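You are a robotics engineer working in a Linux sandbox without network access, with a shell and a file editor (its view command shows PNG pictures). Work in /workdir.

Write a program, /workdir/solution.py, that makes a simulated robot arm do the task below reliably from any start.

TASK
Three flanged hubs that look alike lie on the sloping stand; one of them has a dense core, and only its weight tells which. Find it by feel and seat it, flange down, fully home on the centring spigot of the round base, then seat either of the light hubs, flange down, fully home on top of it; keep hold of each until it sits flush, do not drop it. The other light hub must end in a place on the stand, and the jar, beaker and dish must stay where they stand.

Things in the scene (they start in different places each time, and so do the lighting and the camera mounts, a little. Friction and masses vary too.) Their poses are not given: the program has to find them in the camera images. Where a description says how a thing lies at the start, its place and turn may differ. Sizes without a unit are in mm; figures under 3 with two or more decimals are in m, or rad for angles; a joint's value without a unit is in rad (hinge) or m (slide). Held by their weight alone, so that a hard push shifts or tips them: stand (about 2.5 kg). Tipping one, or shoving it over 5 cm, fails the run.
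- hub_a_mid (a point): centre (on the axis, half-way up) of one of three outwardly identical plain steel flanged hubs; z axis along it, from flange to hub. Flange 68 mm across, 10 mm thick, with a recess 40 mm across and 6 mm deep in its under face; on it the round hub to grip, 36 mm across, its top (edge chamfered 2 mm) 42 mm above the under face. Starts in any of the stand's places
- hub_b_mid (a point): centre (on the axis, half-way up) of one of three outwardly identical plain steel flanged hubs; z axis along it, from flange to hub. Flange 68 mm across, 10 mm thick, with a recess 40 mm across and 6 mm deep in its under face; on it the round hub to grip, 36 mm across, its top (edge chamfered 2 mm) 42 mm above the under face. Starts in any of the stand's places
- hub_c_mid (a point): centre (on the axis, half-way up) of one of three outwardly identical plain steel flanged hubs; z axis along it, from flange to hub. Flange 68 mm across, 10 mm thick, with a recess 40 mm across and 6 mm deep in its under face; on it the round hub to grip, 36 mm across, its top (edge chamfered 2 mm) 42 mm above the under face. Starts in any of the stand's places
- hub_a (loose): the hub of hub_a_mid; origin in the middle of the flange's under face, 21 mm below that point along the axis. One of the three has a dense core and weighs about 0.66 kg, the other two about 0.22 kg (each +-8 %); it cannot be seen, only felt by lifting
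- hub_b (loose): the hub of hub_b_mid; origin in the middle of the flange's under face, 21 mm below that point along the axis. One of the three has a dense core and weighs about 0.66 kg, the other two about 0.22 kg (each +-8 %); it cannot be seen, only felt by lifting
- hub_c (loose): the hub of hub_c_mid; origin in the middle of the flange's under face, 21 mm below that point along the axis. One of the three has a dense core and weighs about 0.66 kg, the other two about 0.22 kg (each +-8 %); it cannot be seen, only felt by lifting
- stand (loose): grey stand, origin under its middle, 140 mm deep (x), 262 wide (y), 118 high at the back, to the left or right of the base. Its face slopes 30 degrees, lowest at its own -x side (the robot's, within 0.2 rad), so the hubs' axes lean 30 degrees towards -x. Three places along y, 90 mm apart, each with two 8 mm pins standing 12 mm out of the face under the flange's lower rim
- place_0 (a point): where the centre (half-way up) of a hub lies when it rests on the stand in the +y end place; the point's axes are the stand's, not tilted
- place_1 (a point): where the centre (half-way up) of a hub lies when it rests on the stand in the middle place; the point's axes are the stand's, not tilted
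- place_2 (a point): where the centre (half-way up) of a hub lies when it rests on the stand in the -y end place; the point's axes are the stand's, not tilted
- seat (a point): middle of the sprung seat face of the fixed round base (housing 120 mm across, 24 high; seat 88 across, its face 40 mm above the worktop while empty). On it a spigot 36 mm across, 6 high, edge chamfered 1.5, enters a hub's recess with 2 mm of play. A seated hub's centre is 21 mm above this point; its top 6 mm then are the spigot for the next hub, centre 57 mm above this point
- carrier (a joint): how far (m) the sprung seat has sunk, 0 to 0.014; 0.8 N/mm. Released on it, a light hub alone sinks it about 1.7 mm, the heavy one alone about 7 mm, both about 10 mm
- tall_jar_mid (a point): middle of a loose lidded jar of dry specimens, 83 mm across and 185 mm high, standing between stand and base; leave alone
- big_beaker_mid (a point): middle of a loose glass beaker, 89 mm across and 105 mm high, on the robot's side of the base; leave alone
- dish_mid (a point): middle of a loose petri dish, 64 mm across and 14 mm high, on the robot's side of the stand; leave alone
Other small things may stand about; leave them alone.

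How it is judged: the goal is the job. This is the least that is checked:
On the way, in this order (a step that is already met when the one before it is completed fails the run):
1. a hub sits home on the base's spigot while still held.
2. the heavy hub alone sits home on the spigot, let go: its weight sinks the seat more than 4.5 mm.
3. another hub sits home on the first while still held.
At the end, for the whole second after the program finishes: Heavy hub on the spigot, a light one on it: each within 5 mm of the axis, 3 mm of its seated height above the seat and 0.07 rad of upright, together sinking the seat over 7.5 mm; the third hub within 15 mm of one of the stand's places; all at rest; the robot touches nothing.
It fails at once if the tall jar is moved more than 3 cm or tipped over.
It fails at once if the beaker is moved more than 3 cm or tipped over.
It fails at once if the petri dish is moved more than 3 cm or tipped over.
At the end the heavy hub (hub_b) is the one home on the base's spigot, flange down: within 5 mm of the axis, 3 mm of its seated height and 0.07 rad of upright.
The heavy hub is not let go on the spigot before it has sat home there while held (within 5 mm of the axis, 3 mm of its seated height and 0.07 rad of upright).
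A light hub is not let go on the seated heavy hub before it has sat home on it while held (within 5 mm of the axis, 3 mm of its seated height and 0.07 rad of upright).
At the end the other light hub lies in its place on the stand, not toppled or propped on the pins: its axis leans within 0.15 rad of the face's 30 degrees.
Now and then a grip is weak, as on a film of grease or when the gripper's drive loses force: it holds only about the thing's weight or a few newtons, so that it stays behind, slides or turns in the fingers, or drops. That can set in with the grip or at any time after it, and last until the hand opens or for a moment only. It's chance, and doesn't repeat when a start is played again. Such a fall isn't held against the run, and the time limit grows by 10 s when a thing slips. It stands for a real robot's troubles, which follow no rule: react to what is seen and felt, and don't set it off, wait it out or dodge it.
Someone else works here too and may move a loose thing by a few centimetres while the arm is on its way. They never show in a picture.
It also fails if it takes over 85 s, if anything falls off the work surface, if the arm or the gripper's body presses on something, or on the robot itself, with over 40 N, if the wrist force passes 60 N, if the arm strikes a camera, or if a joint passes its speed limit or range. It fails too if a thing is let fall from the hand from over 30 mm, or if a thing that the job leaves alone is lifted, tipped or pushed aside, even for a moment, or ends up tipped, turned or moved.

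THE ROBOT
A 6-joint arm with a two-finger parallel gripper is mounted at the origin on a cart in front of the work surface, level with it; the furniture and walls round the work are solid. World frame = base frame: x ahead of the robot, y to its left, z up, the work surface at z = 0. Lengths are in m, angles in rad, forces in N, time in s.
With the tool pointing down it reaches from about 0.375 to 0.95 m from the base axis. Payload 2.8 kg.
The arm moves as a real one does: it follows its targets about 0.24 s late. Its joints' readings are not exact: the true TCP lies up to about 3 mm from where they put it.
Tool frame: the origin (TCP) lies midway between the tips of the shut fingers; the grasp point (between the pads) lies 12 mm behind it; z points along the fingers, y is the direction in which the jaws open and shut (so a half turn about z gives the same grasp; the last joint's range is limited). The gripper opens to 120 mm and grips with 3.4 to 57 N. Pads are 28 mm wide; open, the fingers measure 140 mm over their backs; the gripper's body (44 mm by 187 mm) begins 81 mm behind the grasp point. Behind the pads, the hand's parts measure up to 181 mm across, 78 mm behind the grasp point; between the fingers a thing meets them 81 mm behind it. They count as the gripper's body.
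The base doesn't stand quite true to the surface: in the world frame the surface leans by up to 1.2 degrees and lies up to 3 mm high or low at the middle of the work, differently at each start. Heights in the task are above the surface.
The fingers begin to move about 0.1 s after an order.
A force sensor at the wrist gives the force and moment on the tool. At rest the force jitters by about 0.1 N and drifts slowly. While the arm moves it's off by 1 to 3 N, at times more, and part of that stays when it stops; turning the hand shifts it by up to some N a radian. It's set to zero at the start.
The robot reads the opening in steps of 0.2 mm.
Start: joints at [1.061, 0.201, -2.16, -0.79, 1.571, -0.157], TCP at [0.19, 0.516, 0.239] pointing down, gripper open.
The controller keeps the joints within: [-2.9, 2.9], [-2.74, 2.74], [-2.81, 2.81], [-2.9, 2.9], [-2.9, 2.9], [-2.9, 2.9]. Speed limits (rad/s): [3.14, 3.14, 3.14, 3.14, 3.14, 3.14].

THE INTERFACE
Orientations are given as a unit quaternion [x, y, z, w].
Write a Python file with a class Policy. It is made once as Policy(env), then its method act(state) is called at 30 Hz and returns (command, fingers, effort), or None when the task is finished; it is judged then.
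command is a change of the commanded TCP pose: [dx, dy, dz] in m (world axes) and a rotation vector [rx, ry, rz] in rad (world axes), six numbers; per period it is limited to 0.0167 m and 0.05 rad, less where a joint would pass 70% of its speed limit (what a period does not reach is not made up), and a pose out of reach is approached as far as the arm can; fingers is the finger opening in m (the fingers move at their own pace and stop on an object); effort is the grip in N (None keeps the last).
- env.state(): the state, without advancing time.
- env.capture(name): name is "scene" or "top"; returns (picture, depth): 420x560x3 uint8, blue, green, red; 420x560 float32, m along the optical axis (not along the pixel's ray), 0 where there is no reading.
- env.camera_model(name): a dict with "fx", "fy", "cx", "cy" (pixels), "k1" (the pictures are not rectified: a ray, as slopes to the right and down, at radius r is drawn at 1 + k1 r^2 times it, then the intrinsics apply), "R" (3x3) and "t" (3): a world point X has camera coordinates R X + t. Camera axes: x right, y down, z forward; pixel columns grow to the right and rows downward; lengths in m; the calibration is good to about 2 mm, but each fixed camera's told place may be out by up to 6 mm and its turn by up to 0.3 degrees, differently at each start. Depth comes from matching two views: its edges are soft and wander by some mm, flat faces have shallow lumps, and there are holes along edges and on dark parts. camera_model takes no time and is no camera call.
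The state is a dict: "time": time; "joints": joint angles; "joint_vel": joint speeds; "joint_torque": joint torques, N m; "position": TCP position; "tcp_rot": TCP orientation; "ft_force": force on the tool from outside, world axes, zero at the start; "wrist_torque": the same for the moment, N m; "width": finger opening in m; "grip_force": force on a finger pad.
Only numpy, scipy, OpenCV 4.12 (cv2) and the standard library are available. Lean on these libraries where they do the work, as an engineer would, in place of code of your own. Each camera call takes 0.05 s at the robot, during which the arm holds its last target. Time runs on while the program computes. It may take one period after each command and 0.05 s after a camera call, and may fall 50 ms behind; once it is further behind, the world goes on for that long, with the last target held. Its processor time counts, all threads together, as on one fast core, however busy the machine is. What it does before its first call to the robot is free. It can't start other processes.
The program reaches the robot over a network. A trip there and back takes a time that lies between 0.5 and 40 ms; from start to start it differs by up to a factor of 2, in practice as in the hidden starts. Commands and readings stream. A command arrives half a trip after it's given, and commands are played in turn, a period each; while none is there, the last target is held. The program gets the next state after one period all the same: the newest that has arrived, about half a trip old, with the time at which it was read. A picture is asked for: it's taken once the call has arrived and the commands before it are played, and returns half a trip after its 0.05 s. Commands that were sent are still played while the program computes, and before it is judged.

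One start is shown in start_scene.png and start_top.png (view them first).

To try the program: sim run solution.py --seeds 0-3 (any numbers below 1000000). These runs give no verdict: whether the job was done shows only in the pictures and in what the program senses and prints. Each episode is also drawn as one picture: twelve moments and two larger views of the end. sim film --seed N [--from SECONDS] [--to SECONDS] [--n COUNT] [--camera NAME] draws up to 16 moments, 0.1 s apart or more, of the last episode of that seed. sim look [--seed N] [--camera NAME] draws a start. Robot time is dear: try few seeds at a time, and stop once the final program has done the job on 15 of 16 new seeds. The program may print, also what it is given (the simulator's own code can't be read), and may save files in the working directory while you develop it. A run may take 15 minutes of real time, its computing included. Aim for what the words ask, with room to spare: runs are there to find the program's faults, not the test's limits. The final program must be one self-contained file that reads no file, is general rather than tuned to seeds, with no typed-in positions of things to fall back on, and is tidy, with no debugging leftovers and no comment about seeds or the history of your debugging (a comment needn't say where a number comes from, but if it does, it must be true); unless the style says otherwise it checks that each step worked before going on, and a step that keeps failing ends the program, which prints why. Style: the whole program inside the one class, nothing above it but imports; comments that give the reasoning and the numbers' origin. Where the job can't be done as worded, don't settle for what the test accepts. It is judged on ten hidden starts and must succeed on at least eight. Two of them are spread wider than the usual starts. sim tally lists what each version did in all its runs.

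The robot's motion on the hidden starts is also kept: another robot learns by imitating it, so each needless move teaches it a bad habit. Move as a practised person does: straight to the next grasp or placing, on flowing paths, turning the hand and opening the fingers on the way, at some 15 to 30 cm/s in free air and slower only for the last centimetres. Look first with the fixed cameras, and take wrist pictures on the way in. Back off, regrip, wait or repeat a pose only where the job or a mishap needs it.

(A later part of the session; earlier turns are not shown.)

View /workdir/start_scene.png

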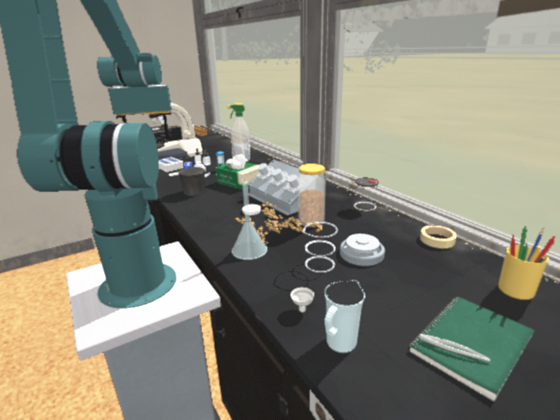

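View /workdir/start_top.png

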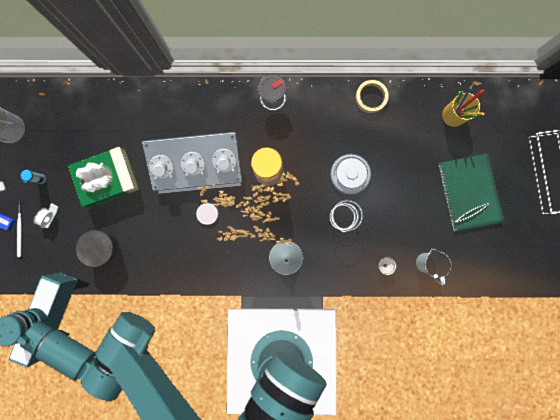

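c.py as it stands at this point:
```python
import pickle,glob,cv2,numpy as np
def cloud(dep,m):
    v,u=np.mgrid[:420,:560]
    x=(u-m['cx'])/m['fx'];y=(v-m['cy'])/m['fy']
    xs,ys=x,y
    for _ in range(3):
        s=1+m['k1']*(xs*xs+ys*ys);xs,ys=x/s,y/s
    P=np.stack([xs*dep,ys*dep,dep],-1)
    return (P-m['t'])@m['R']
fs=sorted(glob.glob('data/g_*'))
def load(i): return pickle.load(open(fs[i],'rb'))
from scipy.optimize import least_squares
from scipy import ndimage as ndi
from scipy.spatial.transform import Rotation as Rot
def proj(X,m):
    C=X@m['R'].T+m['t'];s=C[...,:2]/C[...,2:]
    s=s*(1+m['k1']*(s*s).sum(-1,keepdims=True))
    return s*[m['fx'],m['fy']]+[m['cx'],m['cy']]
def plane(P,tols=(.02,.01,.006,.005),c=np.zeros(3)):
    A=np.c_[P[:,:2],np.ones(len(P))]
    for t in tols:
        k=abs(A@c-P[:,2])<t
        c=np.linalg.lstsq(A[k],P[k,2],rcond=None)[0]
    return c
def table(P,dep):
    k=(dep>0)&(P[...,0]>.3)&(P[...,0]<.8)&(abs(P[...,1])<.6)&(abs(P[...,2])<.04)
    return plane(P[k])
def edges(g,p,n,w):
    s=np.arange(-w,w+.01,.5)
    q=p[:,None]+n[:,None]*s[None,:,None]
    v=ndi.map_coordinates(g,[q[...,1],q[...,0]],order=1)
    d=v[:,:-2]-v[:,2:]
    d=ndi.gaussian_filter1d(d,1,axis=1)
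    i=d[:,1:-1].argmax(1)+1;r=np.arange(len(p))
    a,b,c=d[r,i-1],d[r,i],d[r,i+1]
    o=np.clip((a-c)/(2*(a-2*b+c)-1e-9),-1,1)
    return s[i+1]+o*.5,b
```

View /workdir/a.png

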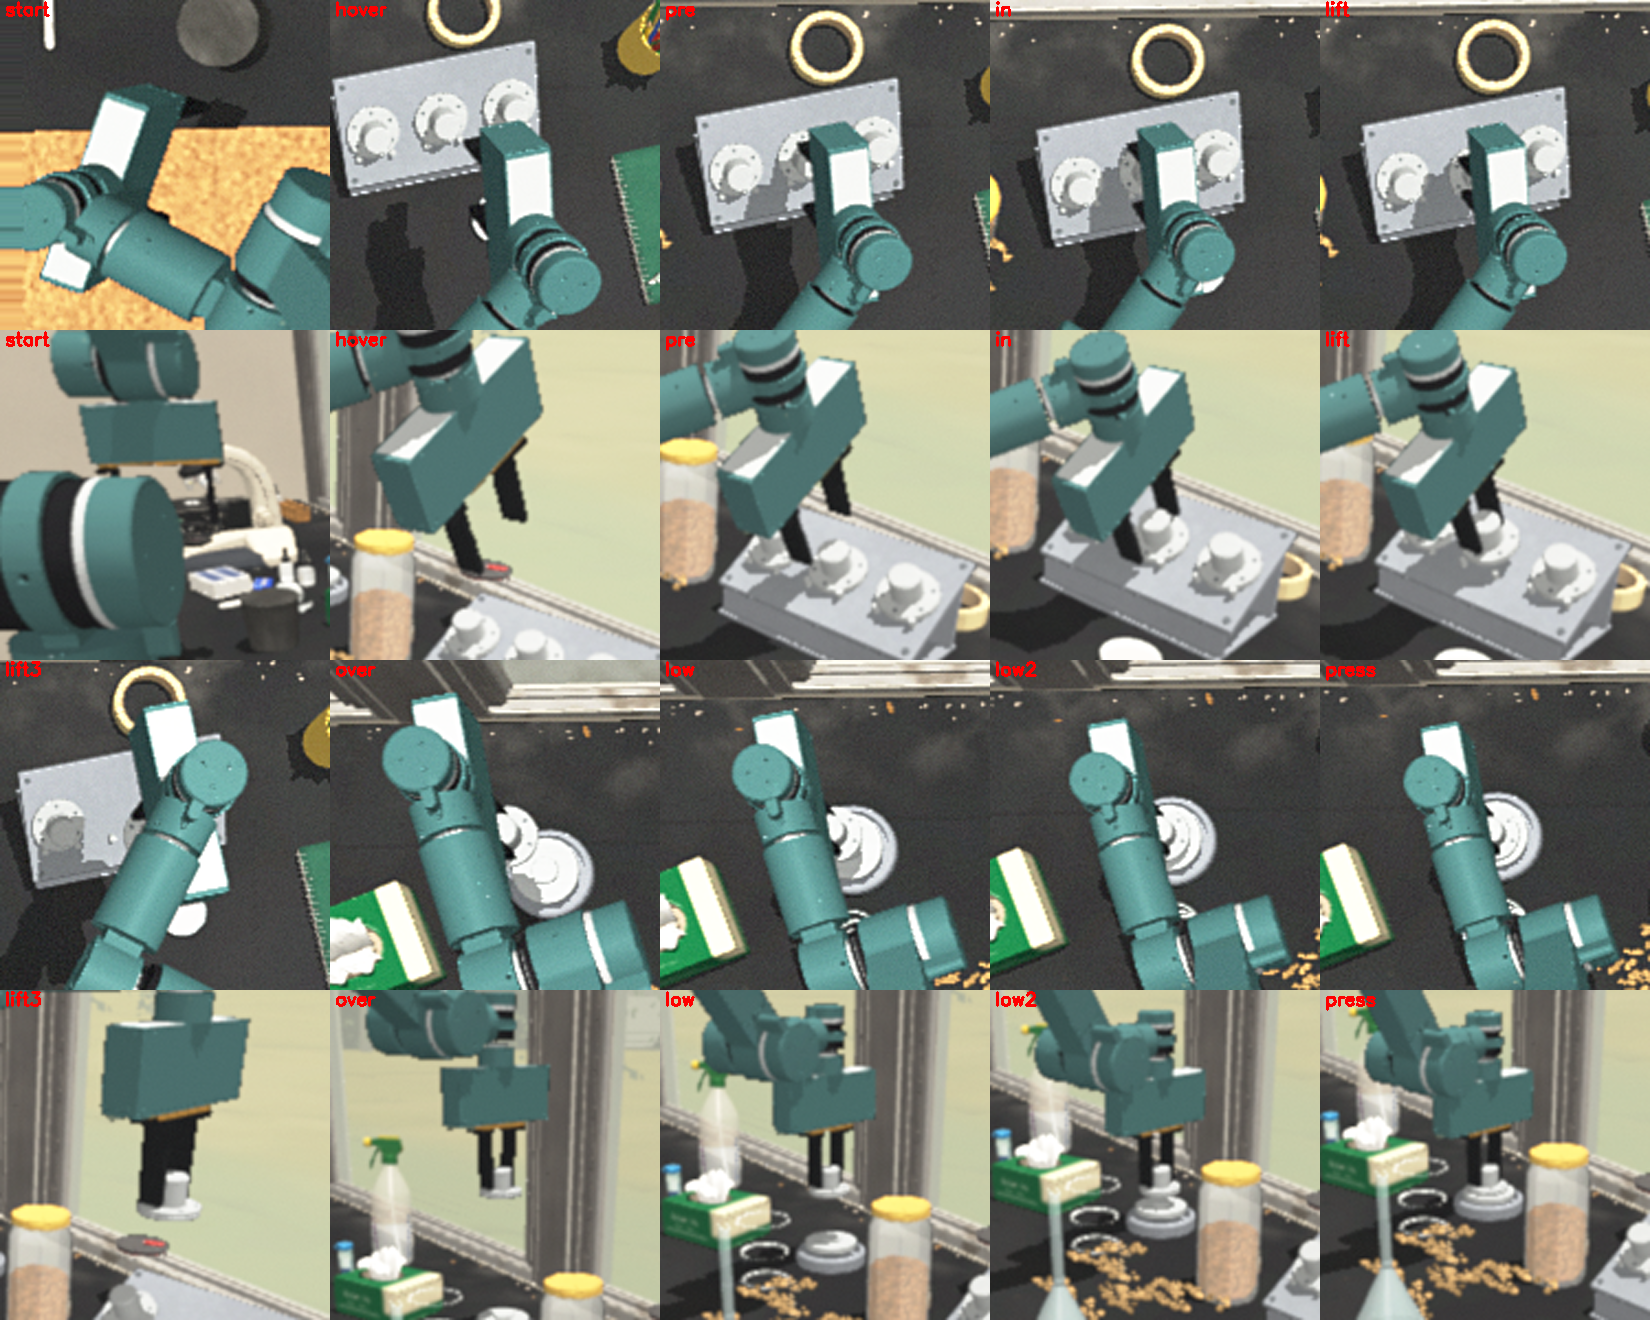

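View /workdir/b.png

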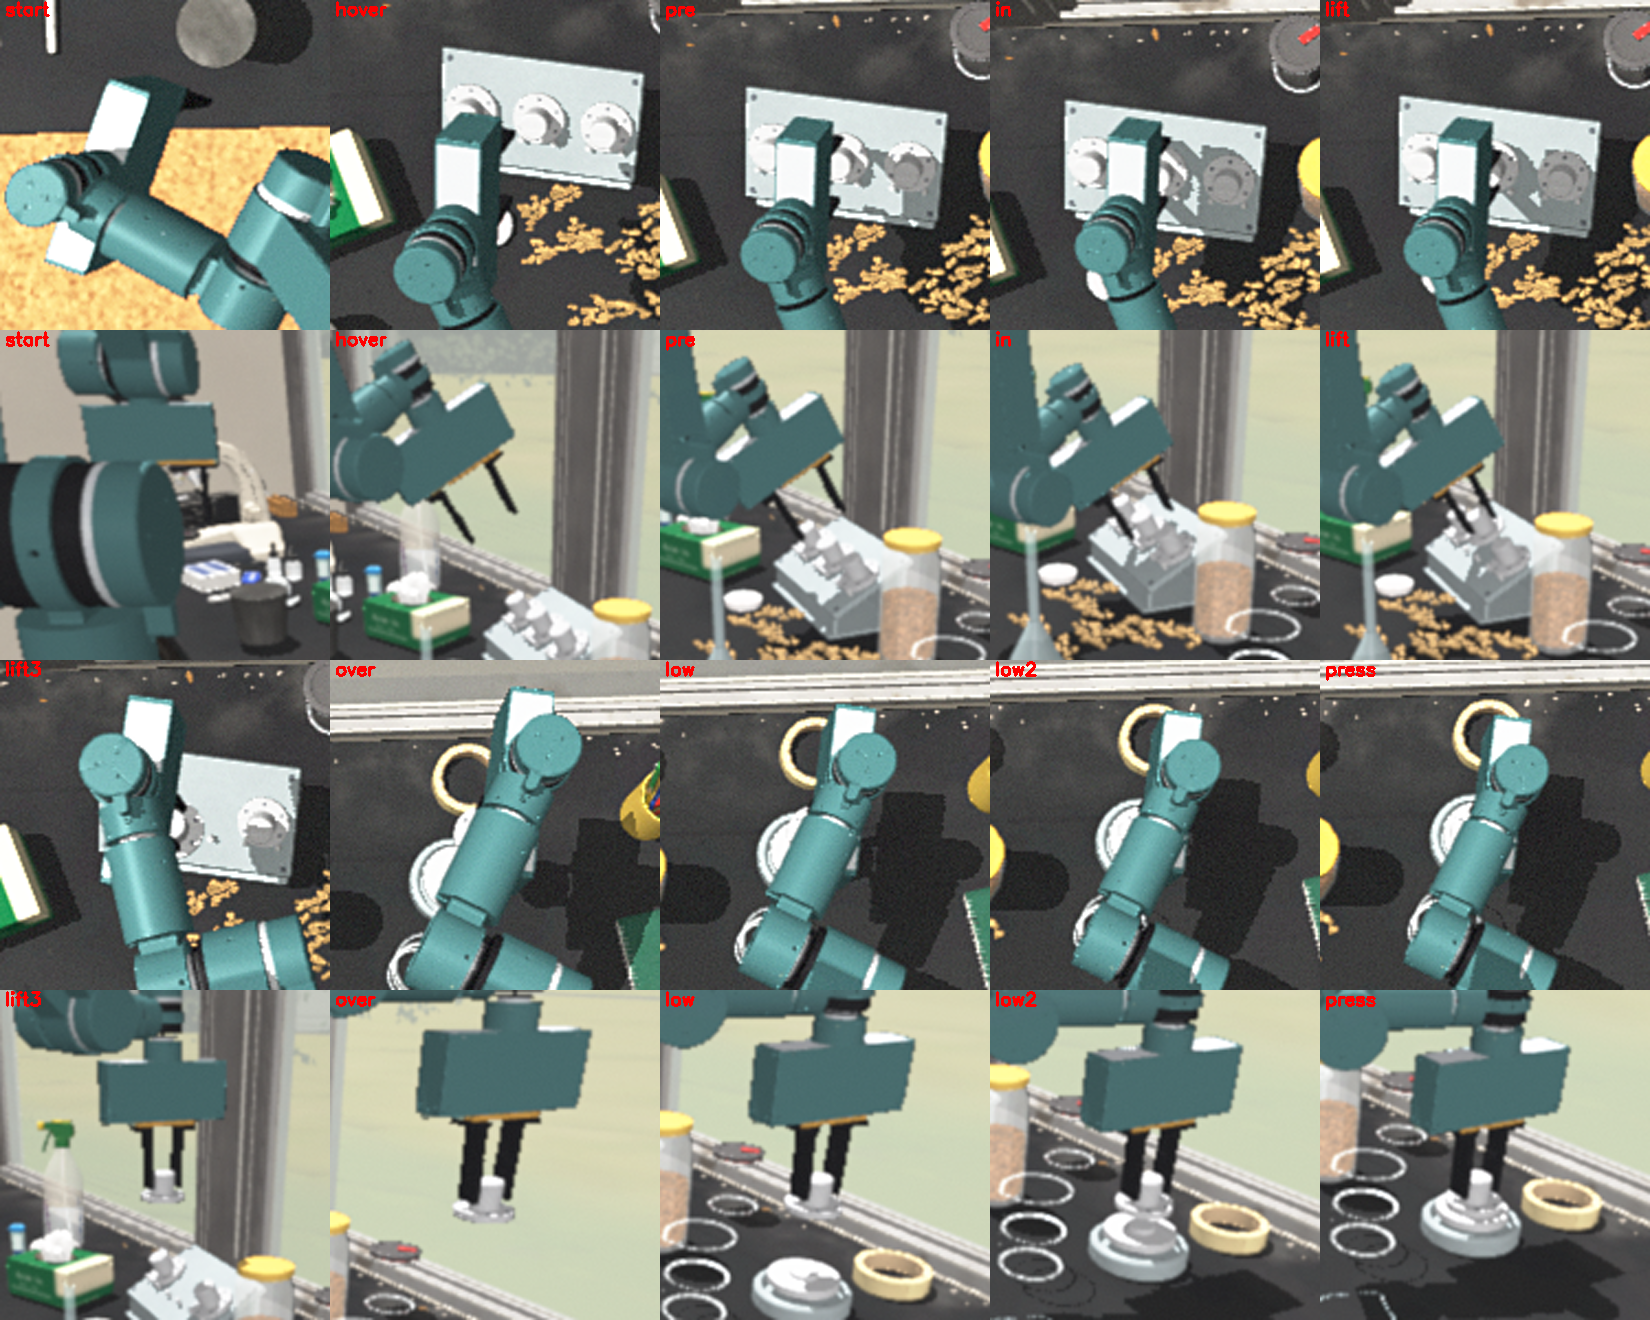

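```bash
cd /workdir; cat > k.py <<'E'
from c import *
np.set_printoptions(precision=4,suppress=True,linewidth=200)
L=[l for f in sorted(glob.glob('data/e_*')) for l in pickle.load(open(f,'rb'))['log'][::10]]
q=np.array([l['joints'] for l in L]);p=np.array([l['position'] for l in L]);R=Rot.from_quat([l['tcp_rot'] for l in L]).as_matrix()
print(q.min(0),q.max(0))
r=np.c_[np.cos(q[:,0]),np.sin(q[:,0]),0*q[:,0]];s=np.c_[-r[:,1],r[:,0],0*q[:,0]];z=np.array([0,0,1.])+0*r
dirv=lambda a:r*np.sin(a)[:,None]+z*np.cos(a)[:,None]
a2=q[:,1];a3=a2-q[:,2];a4=a3+q[:,3]
B=[z,dirv(a2),dirv(a3),dirv(a4),s,R[:,:,2]]
A=np.stack([b.ravel() for b in B],1);c=np.linalg.lstsq(A,p.ravel(),rcond=None)[0];print(c,abs(A@c-p.ravel()).max())
print((dirv(a4)*R[:,:,2]).sum(1)[::20])
for f,o in zip(sorted(glob.glob('data/e_*')),'ab'):
    d=pickle.load(open(f,'rb'));tag,st,top,sc=d['pics'][4];Q=st['joints']
    r=np.array([np.cos(Q[0]),np.sin(Q[0]),0]);s=np.array([-r[1],r[0],0]);z=np.array([0,0,1.]);dv=lambda a:r*np.sin(a)+z*np.cos(a)
    P1=z*c[0];P2=P1+c[1]*dv(Q[1]);P3=P2+c[2]*dv(Q[1]-Q[2]);P4=P3+s*c[4];P5=P4+c[3]*dv(Q[1]-Q[2]+Q[3]);pts=np.array([P1,P2,P3,P4,P5,st['position']]);print(Q,pts)
    ims=[]
    for (im,dep),m in((top,d['m']['top']),(sc,d['m']['scene'])):
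        im=cv2.resize(im,None,fx=1.6,fy=1.6);cv2.polylines(im,[(proj(pts,m)*1.6).astype('i4')],False,(0,0,255),1);ims.append(im)
    P=cloud(sc[1],d['m']['scene']);k=(sc[1]>0)&(np.hypot(P[...,0]-.3,P[...,1])<.06);print('funnel',np.sort(P[k][:,2])[-10:])
    cv2.imwrite(o+'.png',np.hstack(ims))
cv2.imwrite('a.png',np.vstack([cv2.imread('a.png'),cv2.imread('b.png')]))
for i in range(6):
    d=load(i);dep=d['scene'][0][1];P=cloud(dep,d['scene_m']);k=(dep>0)&(np.hypot(P[...,0]-.3,P[...,1])<.06);Q=P[k];print(Q[np.argsort(Q[:,2])[-10:]].mean(0))
E
python3 k.py
```

View /workdir/a.png

```text
[-0.7198 -0.2256 -2.6159 -1.9445  1.3329 -2.4025] [ 1.0607  0.9152 -1.6781 -0.5395  1.9634 -0.1574]
[0.3299 0.4193 0.369  0.2    0.0862 0.2401] 3.885780586188048e-16
[-0.  0.  0.  0.  0. -0.  0.  0.  0.  0. -0.]
[-0.591   0.8953 -2.1385 -1.8386  1.9188 -2.2726] [[ 0.      0.      0.3299]
 [ 0.2717 -0.1823  0.5921]
 [ 0.3047 -0.2045  0.2252]
 [ 0.3527 -0.1329  0.2252]
 [ 0.5072 -0.2365  0.2985]
 [ 0.6216 -0.2146  0.0886]]
funnel [0.5705 0.5707 0.571  0.5711 0.5711 0.5712 0.5725 0.5726 0.5727 0.5741]
[ 0.2735  0.9145 -2.1114 -1.9444  1.3693 -1.18  ] [[0.     0.     0.3299]
 [0.3199 0.0897 0.5857]
 [0.3609 0.1012 0.2192]
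 [0.3376 0.1843 0.2192]
 [0.5075 0.2319 0.3132]
 [0.6269 0.2155 0.1056]]
funnel [0.1869 0.1885 0.1891 0.1916 0.1925 0.1943 0.2146 0.2171 0.2256 0.2374]
[0.3069 0.0034 0.1772]
[0.3148 0.0031 0.1903]
[ 0.3122 -0.0035  0.1966]
[0.3042 0.0015 0.1881]
[0.3496 0.0014 0.0126]
[0.31   0.0051 0.1882]
```

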